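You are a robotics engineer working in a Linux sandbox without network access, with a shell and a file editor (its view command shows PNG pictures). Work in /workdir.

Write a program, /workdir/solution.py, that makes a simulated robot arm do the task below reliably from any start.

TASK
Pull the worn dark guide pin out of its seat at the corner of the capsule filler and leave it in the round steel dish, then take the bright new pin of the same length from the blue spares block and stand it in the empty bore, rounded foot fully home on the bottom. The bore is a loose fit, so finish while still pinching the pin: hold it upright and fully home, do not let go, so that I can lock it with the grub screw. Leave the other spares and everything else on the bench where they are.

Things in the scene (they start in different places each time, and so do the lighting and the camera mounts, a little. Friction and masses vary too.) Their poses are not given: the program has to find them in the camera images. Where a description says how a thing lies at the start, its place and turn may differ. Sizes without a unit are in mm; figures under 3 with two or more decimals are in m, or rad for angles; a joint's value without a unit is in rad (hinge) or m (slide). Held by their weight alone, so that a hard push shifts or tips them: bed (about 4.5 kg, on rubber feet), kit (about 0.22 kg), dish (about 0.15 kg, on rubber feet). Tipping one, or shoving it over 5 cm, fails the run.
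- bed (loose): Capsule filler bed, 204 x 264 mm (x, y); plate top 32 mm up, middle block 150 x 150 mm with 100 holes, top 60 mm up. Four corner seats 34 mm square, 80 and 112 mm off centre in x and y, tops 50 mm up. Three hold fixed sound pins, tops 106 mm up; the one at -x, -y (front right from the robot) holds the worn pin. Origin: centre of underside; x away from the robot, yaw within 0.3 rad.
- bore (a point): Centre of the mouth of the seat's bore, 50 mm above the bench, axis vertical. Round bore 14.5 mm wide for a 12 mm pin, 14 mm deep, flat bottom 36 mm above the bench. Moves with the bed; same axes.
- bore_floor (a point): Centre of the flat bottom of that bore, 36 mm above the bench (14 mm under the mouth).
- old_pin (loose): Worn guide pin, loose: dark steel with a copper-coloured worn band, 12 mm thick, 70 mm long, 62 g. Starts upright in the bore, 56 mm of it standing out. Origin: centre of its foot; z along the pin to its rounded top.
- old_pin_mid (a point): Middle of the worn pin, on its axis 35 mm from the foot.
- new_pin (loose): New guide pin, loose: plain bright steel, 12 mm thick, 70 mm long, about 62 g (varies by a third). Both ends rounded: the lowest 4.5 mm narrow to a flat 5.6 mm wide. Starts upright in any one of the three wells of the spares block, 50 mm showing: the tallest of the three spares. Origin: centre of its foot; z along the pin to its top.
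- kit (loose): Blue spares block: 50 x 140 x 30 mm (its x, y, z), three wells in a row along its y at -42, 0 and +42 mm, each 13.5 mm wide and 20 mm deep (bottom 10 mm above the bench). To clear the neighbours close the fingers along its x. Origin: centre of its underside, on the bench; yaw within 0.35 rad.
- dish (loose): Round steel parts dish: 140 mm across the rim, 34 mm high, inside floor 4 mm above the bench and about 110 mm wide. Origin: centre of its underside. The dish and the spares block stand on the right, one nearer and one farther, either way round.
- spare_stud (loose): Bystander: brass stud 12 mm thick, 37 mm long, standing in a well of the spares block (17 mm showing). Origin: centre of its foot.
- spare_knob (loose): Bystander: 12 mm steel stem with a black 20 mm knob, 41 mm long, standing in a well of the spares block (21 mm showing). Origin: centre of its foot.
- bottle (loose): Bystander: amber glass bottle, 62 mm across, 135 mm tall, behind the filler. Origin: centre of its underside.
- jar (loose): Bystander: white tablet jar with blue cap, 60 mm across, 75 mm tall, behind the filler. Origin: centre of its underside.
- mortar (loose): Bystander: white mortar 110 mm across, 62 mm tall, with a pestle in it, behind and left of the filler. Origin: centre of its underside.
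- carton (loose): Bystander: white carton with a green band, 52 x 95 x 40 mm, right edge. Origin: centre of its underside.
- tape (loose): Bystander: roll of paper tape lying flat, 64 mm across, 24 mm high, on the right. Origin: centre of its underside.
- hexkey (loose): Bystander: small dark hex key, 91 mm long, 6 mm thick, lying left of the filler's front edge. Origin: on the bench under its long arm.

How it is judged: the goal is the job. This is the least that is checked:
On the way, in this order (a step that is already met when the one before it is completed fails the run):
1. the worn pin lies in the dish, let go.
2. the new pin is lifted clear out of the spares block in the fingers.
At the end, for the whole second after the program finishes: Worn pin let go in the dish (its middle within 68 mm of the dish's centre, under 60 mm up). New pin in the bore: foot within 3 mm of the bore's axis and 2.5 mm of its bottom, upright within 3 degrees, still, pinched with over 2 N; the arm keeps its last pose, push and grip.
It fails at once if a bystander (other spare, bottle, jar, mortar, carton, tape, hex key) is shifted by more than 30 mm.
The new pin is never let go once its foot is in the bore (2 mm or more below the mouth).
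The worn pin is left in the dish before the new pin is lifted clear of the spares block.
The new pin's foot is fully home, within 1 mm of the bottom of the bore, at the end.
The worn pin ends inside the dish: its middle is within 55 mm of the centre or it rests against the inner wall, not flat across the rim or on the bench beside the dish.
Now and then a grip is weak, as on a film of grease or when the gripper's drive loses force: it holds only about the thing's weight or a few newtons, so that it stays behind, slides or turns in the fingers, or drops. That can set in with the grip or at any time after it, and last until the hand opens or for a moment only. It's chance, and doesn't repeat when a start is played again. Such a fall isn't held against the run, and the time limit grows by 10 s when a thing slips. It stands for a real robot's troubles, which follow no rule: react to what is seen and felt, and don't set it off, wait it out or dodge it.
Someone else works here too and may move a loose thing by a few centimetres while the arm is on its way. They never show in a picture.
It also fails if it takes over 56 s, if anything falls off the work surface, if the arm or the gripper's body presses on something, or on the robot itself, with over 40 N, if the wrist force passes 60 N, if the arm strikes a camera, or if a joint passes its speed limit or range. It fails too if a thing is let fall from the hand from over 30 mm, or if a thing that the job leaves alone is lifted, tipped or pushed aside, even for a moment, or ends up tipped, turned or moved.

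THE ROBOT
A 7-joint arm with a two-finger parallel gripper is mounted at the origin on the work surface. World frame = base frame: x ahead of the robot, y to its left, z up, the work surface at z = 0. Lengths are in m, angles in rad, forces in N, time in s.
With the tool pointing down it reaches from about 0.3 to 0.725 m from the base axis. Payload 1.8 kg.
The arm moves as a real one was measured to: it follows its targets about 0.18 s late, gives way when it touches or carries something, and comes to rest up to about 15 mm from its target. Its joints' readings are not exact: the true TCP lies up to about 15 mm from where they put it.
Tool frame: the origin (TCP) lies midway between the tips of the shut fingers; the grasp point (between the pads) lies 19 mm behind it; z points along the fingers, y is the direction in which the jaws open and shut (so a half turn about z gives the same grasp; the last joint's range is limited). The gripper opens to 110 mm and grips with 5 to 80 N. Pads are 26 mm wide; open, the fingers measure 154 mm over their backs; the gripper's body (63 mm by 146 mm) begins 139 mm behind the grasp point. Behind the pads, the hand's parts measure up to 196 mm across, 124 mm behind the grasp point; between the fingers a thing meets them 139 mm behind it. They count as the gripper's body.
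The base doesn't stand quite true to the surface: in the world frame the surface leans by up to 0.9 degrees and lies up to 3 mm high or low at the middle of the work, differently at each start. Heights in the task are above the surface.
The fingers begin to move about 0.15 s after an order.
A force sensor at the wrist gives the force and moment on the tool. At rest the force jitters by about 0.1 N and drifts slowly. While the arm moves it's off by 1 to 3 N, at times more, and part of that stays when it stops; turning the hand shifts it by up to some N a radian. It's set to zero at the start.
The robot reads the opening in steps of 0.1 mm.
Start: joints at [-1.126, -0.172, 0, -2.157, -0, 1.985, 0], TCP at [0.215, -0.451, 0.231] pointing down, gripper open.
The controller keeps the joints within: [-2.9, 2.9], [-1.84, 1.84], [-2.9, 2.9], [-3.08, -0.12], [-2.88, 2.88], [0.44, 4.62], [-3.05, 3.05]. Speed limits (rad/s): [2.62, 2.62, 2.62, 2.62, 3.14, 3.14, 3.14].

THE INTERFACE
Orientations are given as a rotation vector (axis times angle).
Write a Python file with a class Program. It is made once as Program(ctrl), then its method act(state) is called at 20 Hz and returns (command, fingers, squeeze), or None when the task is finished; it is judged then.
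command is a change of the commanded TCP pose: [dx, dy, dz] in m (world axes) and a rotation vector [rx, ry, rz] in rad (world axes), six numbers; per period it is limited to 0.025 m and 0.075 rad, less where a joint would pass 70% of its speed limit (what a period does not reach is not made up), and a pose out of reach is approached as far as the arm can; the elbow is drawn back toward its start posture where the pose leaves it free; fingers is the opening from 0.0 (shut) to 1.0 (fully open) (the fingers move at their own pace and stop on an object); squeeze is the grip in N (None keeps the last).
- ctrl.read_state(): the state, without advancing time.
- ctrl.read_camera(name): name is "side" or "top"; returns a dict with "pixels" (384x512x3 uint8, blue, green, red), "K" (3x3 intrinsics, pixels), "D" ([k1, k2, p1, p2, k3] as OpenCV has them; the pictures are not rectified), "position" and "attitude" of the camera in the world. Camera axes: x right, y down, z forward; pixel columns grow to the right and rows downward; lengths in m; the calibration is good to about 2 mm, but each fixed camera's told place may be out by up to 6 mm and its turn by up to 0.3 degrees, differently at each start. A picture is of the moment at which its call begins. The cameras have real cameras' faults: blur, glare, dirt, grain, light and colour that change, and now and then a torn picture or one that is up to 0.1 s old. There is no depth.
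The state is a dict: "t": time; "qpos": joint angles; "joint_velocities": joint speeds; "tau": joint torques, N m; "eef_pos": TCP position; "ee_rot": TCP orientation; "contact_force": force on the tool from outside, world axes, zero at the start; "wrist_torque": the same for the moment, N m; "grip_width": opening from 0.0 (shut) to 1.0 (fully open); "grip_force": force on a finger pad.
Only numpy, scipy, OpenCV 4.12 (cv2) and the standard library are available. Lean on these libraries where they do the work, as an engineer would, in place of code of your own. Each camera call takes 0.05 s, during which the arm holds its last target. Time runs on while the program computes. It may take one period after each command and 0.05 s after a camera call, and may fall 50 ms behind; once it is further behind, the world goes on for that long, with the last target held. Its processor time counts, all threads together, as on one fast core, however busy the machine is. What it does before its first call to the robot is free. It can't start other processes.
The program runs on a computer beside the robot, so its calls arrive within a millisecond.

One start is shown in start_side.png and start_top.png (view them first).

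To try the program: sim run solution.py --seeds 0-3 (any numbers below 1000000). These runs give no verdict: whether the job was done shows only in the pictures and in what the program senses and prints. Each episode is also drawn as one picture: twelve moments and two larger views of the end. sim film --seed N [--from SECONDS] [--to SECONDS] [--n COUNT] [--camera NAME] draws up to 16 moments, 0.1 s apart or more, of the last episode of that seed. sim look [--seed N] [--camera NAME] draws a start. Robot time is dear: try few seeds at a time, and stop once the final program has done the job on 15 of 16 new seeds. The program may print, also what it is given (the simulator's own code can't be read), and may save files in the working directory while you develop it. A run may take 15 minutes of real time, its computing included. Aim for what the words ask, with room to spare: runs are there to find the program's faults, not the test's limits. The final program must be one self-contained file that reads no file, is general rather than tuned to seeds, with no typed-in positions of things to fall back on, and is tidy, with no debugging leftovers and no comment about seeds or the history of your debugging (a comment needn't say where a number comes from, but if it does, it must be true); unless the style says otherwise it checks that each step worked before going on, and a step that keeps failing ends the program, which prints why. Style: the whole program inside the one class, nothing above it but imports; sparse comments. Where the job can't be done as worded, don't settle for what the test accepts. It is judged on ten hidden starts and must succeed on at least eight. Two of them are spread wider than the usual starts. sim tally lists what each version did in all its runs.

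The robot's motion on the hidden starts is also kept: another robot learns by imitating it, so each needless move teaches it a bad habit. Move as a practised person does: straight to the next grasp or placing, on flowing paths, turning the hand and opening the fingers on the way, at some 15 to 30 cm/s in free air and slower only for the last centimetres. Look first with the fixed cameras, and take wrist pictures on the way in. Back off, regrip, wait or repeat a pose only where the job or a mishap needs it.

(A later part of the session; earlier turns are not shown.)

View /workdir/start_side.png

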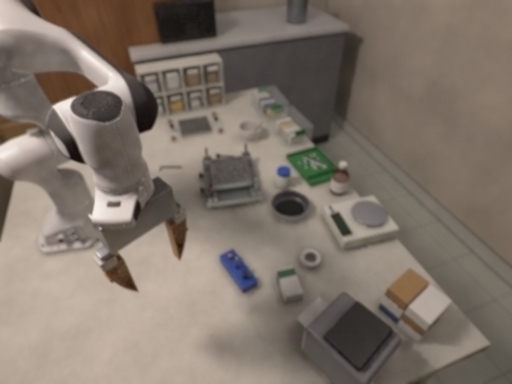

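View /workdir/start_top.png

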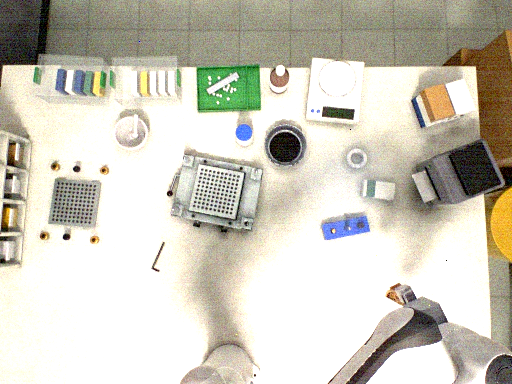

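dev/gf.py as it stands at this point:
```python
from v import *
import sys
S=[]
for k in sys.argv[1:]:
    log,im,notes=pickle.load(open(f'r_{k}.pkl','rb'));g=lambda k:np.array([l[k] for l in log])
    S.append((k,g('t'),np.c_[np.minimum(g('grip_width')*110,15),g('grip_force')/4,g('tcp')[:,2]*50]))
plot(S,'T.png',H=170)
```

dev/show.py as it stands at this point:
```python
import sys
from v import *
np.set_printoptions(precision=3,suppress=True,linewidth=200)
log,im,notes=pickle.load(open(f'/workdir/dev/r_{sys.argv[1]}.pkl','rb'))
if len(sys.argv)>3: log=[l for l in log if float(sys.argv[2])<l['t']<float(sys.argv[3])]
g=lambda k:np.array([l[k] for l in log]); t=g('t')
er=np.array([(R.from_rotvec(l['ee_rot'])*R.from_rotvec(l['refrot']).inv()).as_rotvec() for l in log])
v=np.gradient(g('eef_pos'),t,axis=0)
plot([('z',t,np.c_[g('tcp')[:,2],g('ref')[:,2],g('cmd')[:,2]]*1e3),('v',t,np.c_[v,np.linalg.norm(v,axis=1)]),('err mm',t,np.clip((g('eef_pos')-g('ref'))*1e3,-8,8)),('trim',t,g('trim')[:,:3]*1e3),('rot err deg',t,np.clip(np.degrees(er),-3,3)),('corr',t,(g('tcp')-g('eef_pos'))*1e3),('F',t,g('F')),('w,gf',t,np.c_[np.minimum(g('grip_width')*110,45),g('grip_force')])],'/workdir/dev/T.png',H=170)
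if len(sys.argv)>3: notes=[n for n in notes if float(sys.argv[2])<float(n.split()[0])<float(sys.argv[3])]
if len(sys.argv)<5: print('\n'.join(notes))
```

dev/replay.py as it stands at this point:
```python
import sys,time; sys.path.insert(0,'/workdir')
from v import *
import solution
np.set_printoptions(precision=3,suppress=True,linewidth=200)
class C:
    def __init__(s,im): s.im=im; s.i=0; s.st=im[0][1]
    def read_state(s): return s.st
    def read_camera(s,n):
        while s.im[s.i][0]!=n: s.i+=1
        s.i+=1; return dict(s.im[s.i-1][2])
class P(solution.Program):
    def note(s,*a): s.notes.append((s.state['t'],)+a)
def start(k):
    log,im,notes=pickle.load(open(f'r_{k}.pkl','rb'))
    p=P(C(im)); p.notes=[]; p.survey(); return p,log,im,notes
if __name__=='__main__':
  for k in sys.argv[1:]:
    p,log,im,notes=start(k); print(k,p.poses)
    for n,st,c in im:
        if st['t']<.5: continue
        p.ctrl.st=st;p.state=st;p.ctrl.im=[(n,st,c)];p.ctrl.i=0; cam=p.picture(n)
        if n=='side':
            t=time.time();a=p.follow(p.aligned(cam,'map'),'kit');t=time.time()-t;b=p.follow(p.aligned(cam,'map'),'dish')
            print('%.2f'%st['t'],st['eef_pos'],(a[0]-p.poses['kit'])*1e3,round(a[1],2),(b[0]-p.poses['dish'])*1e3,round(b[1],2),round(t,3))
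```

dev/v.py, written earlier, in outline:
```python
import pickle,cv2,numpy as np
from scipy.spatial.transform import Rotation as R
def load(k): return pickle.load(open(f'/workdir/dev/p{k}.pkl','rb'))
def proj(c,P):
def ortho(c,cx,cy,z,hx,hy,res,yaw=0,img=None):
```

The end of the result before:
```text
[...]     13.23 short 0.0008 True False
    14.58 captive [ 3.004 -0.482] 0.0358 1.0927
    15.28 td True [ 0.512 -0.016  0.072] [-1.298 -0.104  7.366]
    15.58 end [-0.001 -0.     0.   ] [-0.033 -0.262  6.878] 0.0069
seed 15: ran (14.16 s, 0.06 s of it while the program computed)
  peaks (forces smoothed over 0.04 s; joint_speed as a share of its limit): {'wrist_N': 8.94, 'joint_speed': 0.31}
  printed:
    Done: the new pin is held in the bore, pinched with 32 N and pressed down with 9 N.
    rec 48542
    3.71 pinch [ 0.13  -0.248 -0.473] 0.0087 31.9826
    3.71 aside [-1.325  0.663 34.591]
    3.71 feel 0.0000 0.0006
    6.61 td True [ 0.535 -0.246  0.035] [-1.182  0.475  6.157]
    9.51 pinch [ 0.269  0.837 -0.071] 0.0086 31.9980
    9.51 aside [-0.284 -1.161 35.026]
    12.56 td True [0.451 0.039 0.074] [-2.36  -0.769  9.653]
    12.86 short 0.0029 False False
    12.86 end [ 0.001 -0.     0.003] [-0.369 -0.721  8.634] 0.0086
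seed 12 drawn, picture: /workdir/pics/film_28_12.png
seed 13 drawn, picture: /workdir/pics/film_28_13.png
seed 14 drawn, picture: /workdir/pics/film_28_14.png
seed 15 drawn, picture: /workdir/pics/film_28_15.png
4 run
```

```bash
cd /workdir/dev; python3 gf.py 04642 34149; cp T.png U.png; python3 show.py 04642 0 20 q; cd ..; sim tally
```

View /workdir/dev/T.png

View /workdir/dev/U.png

View /workdir/pics/film_28_14.png

```text
version 1, probe.py: 8 runs, on seeds 0-7; peak wrist force 0 N, highest fall 0 mm, largest shift of a thing to be left alone 0 mm
version 2, ex1.py: 1 runs, on seeds 0; peak wrist force 11 N, highest fall 0 mm, largest shift of a thing to be left alone 0 mm
version 3, rec.py: 2 runs, on seeds 0-1; peak wrist force 6 N, highest fall 0 mm, largest shift of a thing to be left alone 4 mm
version 4, rec2.py: 10 runs, on seeds 2-4,6-9; peak wrist force 16 N, highest fall 0 mm, largest shift of a thing to be left alone 2 mm
version 5, rec3.py: 1 runs, on seeds 5; peak wrist force 13 N, highest fall 0 mm, largest shift of a thing to be left alone 0 mm
version 6, rec4.py: 2 runs, on seeds 10-11; peak wrist force 8 N, highest fall 0 mm, largest shift of a thing to be left alone 0 mm
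version 7, rec.py: 4 runs, on seeds 12-15; peak wrist force 11 N, highest fall 0 mm, largest shift of a thing to be left alone 4 mm
The program as it stands hasn't run.
```

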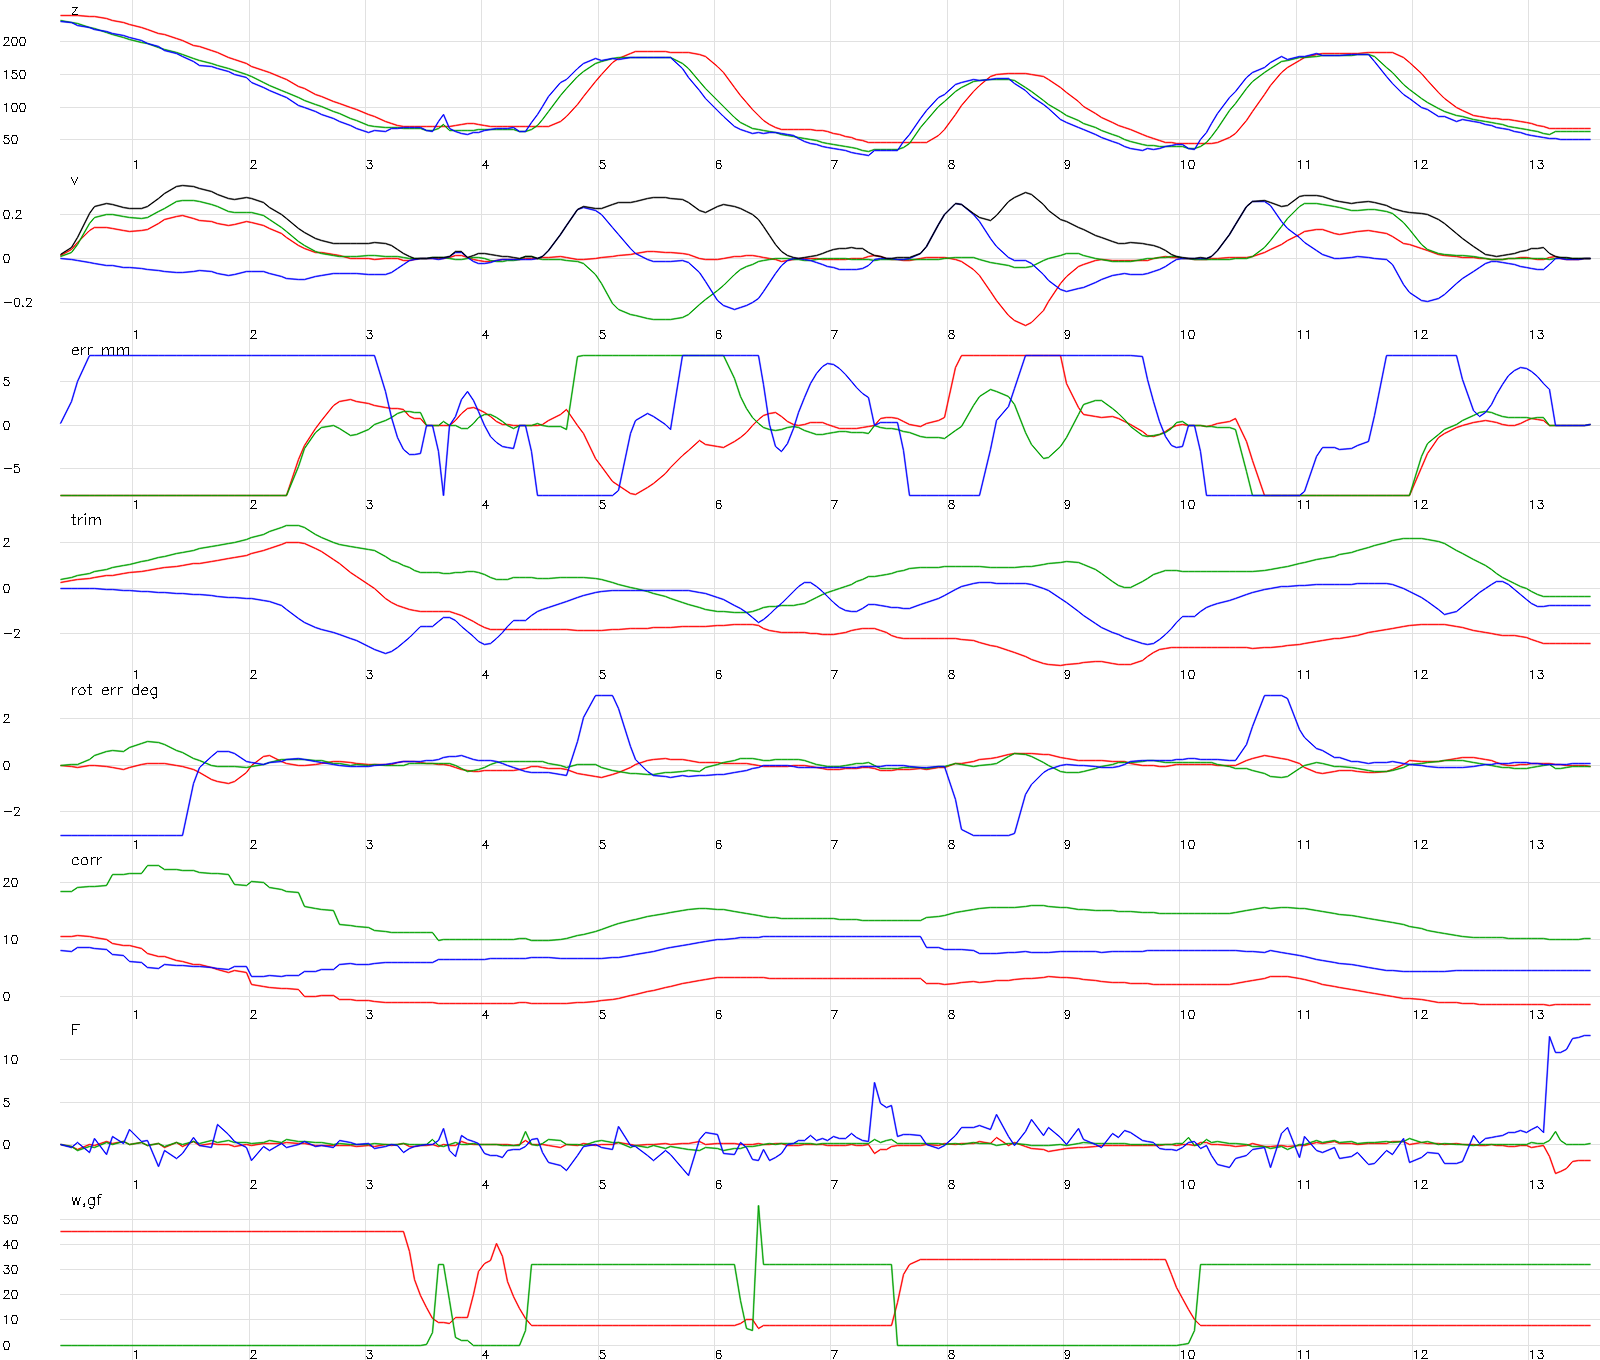

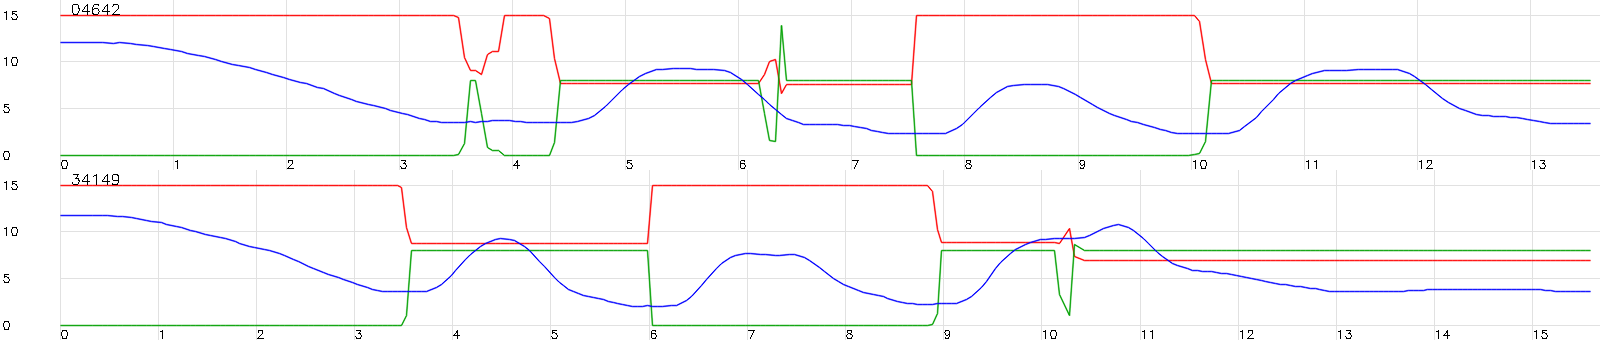

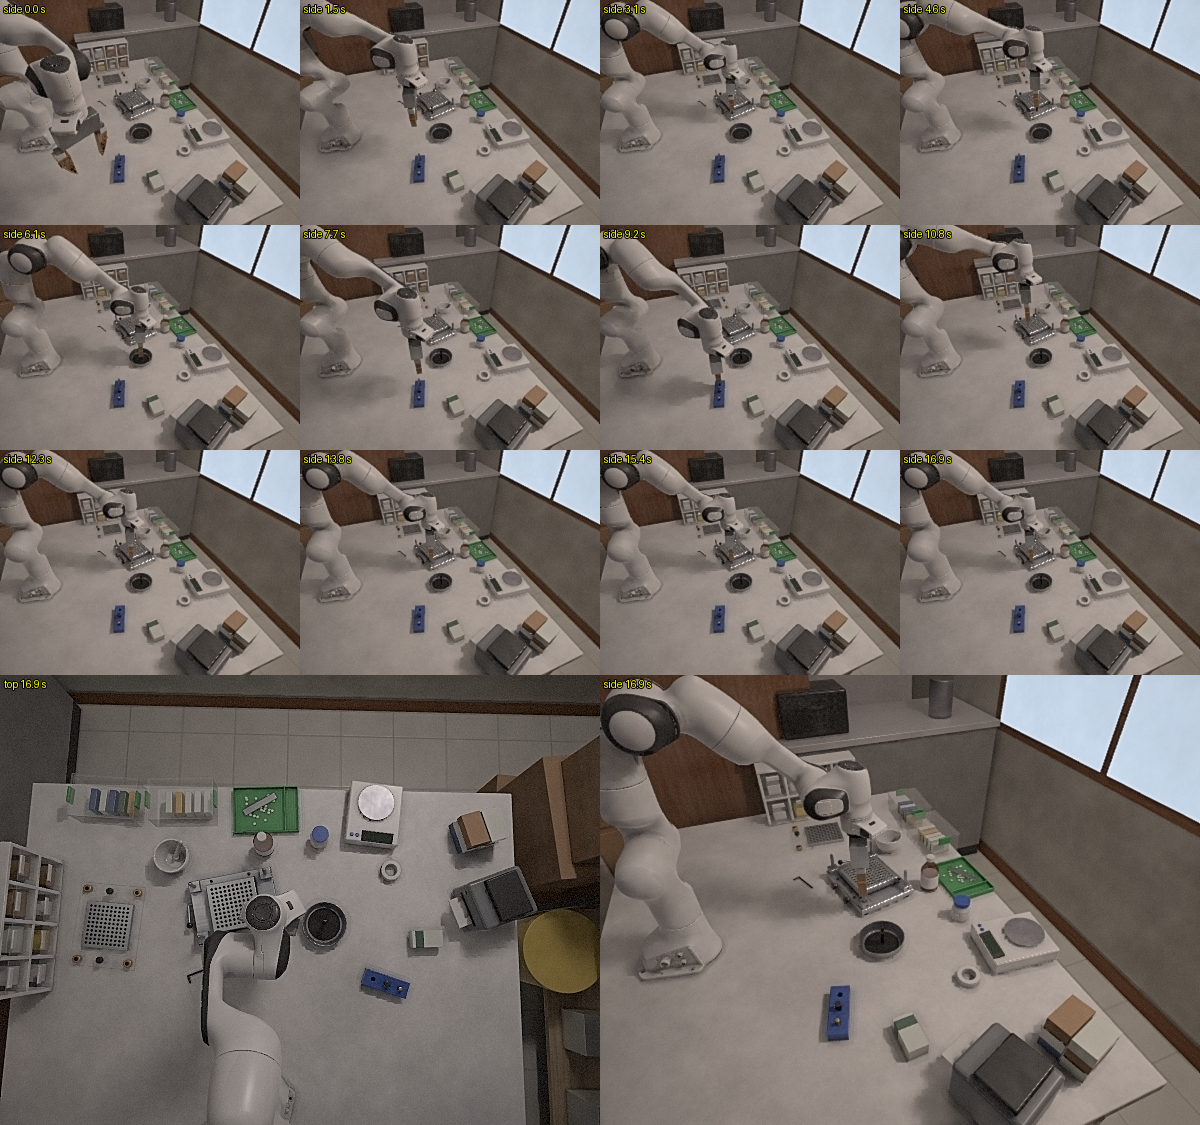

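```bash
cd /workdir/dev; cat > ks.py <<'E'
from replay import *
for k in sys.argv[1:]:
    log,im,notes=pickle.load(open(f'r_{k}.pkl','rb'))
    p=P(C(im)); p.notes=[]
    def cam(e): p.ctrl.im=[e];p.ctrl.i=0;return p.picture(e[0])
    tp=[float(n.split()[0]) for n in notes if ' pinch ' in n][-1]
    S=[e for e in im if e[0]=='side']; k0=log[-1]['poses']['kit']; p.errors=log[-1]['errors'] if len(log[-1]['errors'])==25 else p.errors; cam(im[0])
    a=p.fit_outline(p.aligned(cam(S[1]),'map'),'kit',k0); b=p.fit_outline(p.aligned(cam(S[-1]),'map'),'kit',k0)
    T=[e for e in im if e[0]=='top']; c=p.fit_outline(cam(T[1]),'kit',k0); d=p.fit_outline(cam(T[-1]),'kit',k0)
    print(k,k0,'side',(b[0]-a[0])*1e3,'top',(d[0]-c[0])*1e3,round(d[1],2),[n for n in notes if 'aside' in n][-1], 'cam',T[0][2]['position'])
E
python3 ks.py 25712 09302 72894 34328 97434 40710 04642 34149 48542
```

```text
25712 [ 0.653 -0.26  -0.188] side [-0.246  0.397 -4.45 ] top [ 0.002 -0.017  0.754] 0.63 24.52 aside [ 0.001  0.001 -0.003] cam [ 0.423 -0.087  1.266]
09302 [ 0.593 -0.305  0.252] side [-0.1   -1.101 11.173] top [-0.483 -0.65   3.554] 0.71 10.21 aside [-0.    -0.001 -0.004] cam [ 0.463 -0.1    1.273]
72894 [ 0.37  -0.293 -0.151] side [-0.027 -0.176 -0.911] top [-0.069 -0.027 -1.157] 0.68 10.37 aside [ 0.001 -0.001 -0.004] cam [ 0.4   -0.107  1.26 ]
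34328 [ 0.601 -0.252 -0.175] side [ 0.067 -0.971 -1.059] top [-0.016 -0.599 -1.435] 0.66 10.65 aside [-0.     0.001 -0.003] cam [ 0.451 -0.073  1.272]
97434 [ 0.535 -0.187 -0.305] side [ 0.18   0.101 -3.743] top [ 0.146 -0.079 -2.918] 0.69 11.80 aside [ 0.001  0.001 -0.004] cam [ 0.436 -0.076  1.282]
40710 [ 0.34  -0.259  0.019] side [-0.577 -0.375  6.811] top [-0.144 -0.292  0.093] 0.68 9.93 aside [ 0.41  -0.762 35.001] cam [ 0.419 -0.067  1.269]
04642 [ 0.359 -0.273  0.216] side [ 5.327 21.197 -8.373] top [  0.042  -3.343 -13.443] 0.54 10.18 aside [-0.577  0.185 35.11 ] cam [ 0.458 -0.091  1.284]
34149 [ 0.335 -0.364 -0.303] side [-0.398 -1.427 -1.689] top [ 0.041 -0.421 -7.093] 0.6 8.98 aside [ 0.875 -1.164 35.037] cam [ 0.435 -0.076  1.272]
48542 [ 0.36  -0.252  0.244] side [-0.39  -0.717 -6.55 ] top [-0.087 -0.469 -3.703] 0.66 9.51 aside [-0.284 -1.161 35.026] cam [ 0.416 -0.093  1.278]
```

```bash
cd /workdir/dev; python3 -c "
from v import *
O=[];T=[]
for k in '40710 04642 34149 48542'.split():
    log,im,notes=pickle.load(open(f'r_{k}.pkl','rb'))
    O.append(cv2.resize(im[1][2]['pixels'][170:340,120:320],None,fx=2,fy=2)); T.append(cv2.resize(im[0][2]['pixels'][150:320,240:440],None,fx=2,fy=2))
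    print(k);print('\n'.join(n[:150] for n in notes if (n.startswith('0.00') and 'survey' not in n) or 'look kit' in n))
cv2.imwrite('S.png',np.vstack([np.hstack(O),np.hstack(T)]))
"
```

View /workdir/dev/S.png

```text
40710
0.00 well [ 0.03 -0.21  0.4 ] [-0.29 -0.62 -0.49]
0.00 well [ 0.03 -0.21  0.41] [-0.28 -0.62 -0.48]
0.00 kit [ 0.34  -0.259  0.015] [-1.81  0.44] 0.4174 [0.3 0.5] [ 2.797 -0.31  -0.156]
0.00 pin [0.551 0.054 0.077] [-1.19] 0.1897 [0.4] [ 2.279 -0.871  1.295]
0.00 hand [ 0.225 -0.454  0.275] [ 0.06 -3.82] 0.3898 [0.4 0.9] [4.57  4.497 4.409]
4.28 look kit [0. 6. 0.] 0.0419 0.0355
4.58 look kit [0. 9. 0.] 0.0532 0.0335
4.88 look kit [0. 6. 0.] 0.0433 0.0354
5.18 look kit [0. 9. 0.] 0.0541 0.0330
5.48 look kit [0. 6. 0.] 0.0420 0.0346
5.78 look kit [0. 6. 0.] 0.0400 0.0327
6.98 look kit [0. 6. 0.] 0.0423 0.0356
7.43 look kit [0. 6. 0.] 0.0448 0.0371
7.88 look kit [0. 6. 0.] 0.0449 0.0363
8.33 look kit [0. 6. 0.] 0.0456 0.0378
8.78 look kit [0. 6. 0.] 0.1442 0.1141
04642
0.00 well [-0.24 -0.02  0.39] [-0.54 -0.13 -0.34]
0.00 well [-0.26 -0.02  0.39] [-0.56 -0.16 -0.33]
0.00 kit [ 0.359 -0.273  0.015] [-2.25  6.25] 0.1243 [0.3 0.5] [6.207 7.356 1.352]
0.00 pin [ 0.514 -0.036  0.077] [0.37] 0.2879 [0.4] [6.254 7.521 0.855]
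0.00 hand [ 0.224 -0.454  0.275] [ 0.   -7.88] 0.2048 [0.4 0.9] [10.547 18.357  7.926]
4.72 look kit [0. 0. 0.] 0.1263 0.1263
5.03 look kit [ 0. -3.  0.] 0.0580 0.0743
5.33 look kit [ 0. -3.  0.] 0.0149 0.0431
5.62 look kit [ 0. -3.  0.] 0.0112 0.0394
5.92 look kit [ 0. -3.  0.] 0.0109 0.0388
7.67 look kit [ 0. -3.  0.] 0.0129 0.0429
8.12 look kit [ 0. -3.  0.] 0.0150 0.0470
8.57 look kit [ 0. -3.  0.] 0.0169 0.0485
9.03 look kit [-3. -3.  0.] 0.0641 0.0690
34149
0.00 well [ 0.51  0.03 -0.17] [-0.46 -0.18 -0.53]
0.00 well [ 0.4   0.02 -0.14] [-0.35 -0.08 -0.35]
0.00 kit [ 0.335 -0.365  0.015] [0.5  1.25] 0.3008 [0.3 0.5] [-0.134  1.872  0.475]
0.00 pin [ 0.512 -0.015  0.077] [0.] 0.1488 [0.4] [-0.134  1.872  0.475]
0.00 hand [ 0.224 -0.454  0.275] [ 0.   -2.13] 0.2557 [0.4   0.901] [1.004 4.76  2.477]
3.88 look kit [3. 6. 0.] 0.0462 0.0013
4.18 look kit [3. 6. 0.] 0.0489 0.0021
4.48 look kit [3. 6. 0.] 0.0474 0.0014
4.78 look kit [3. 6. 0.] 0.0471 0.0016
6.13 look kit [3. 6. 0.] 0.0504 0.0023
6.58 look kit [3. 6. 0.] 0.0480 0.0018
7.03 look kit [3. 6. 0.] 0.0445 0.0009
7.48 look kit [3. 6. 0.] 0.0431 0.0007
48542
0.00 well [-0.26  0.56  0.07] [-0.43 -0.36 -0.09]
0.00 well [-0.28  0.54  0.07] [-0.45 -0.38 -0.12]
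0.00 kit [ 0.36  -0.253  0.015] [0.06 1.56] 0.3227 [0.3 0.5] [0.644 2.116 0.46 ]
0.00 pin [0.449 0.039 0.077] [0.19] 0.1097 [0.4] [0.697 2.12  0.28 ]
0.00 hand [ 0.223 -0.454  0.275] [-0.31 -4.43] 0.3164 [0.4 0.9] [2.453 8.081 4.496]
4.01 look kit [0. 6. 0.] 0.0259 0.0018
4.31 look kit [0. 6. 0.] 0.0260 0.0021
4.61 look kit [0. 6. 0.] 0.0261 0.0018
4.91 look kit [0. 6. 0.] 0.0262 0.0019
5.21 look kit [0. 6. 0.] 0.0263 0.0016
5.51 look kit [0. 6. 0.] 0.0247 0.0029
6.91 look kit [0. 6. 0.] 0.0279 0.0059
7.36 look kit [0. 6. 0.] 0.0249 0.0056
7.81 look kit [3. 3. 0.] 0.0456 0.0071
8.26 look kit [3. 3. 0.] 0.0404 0.0045
```

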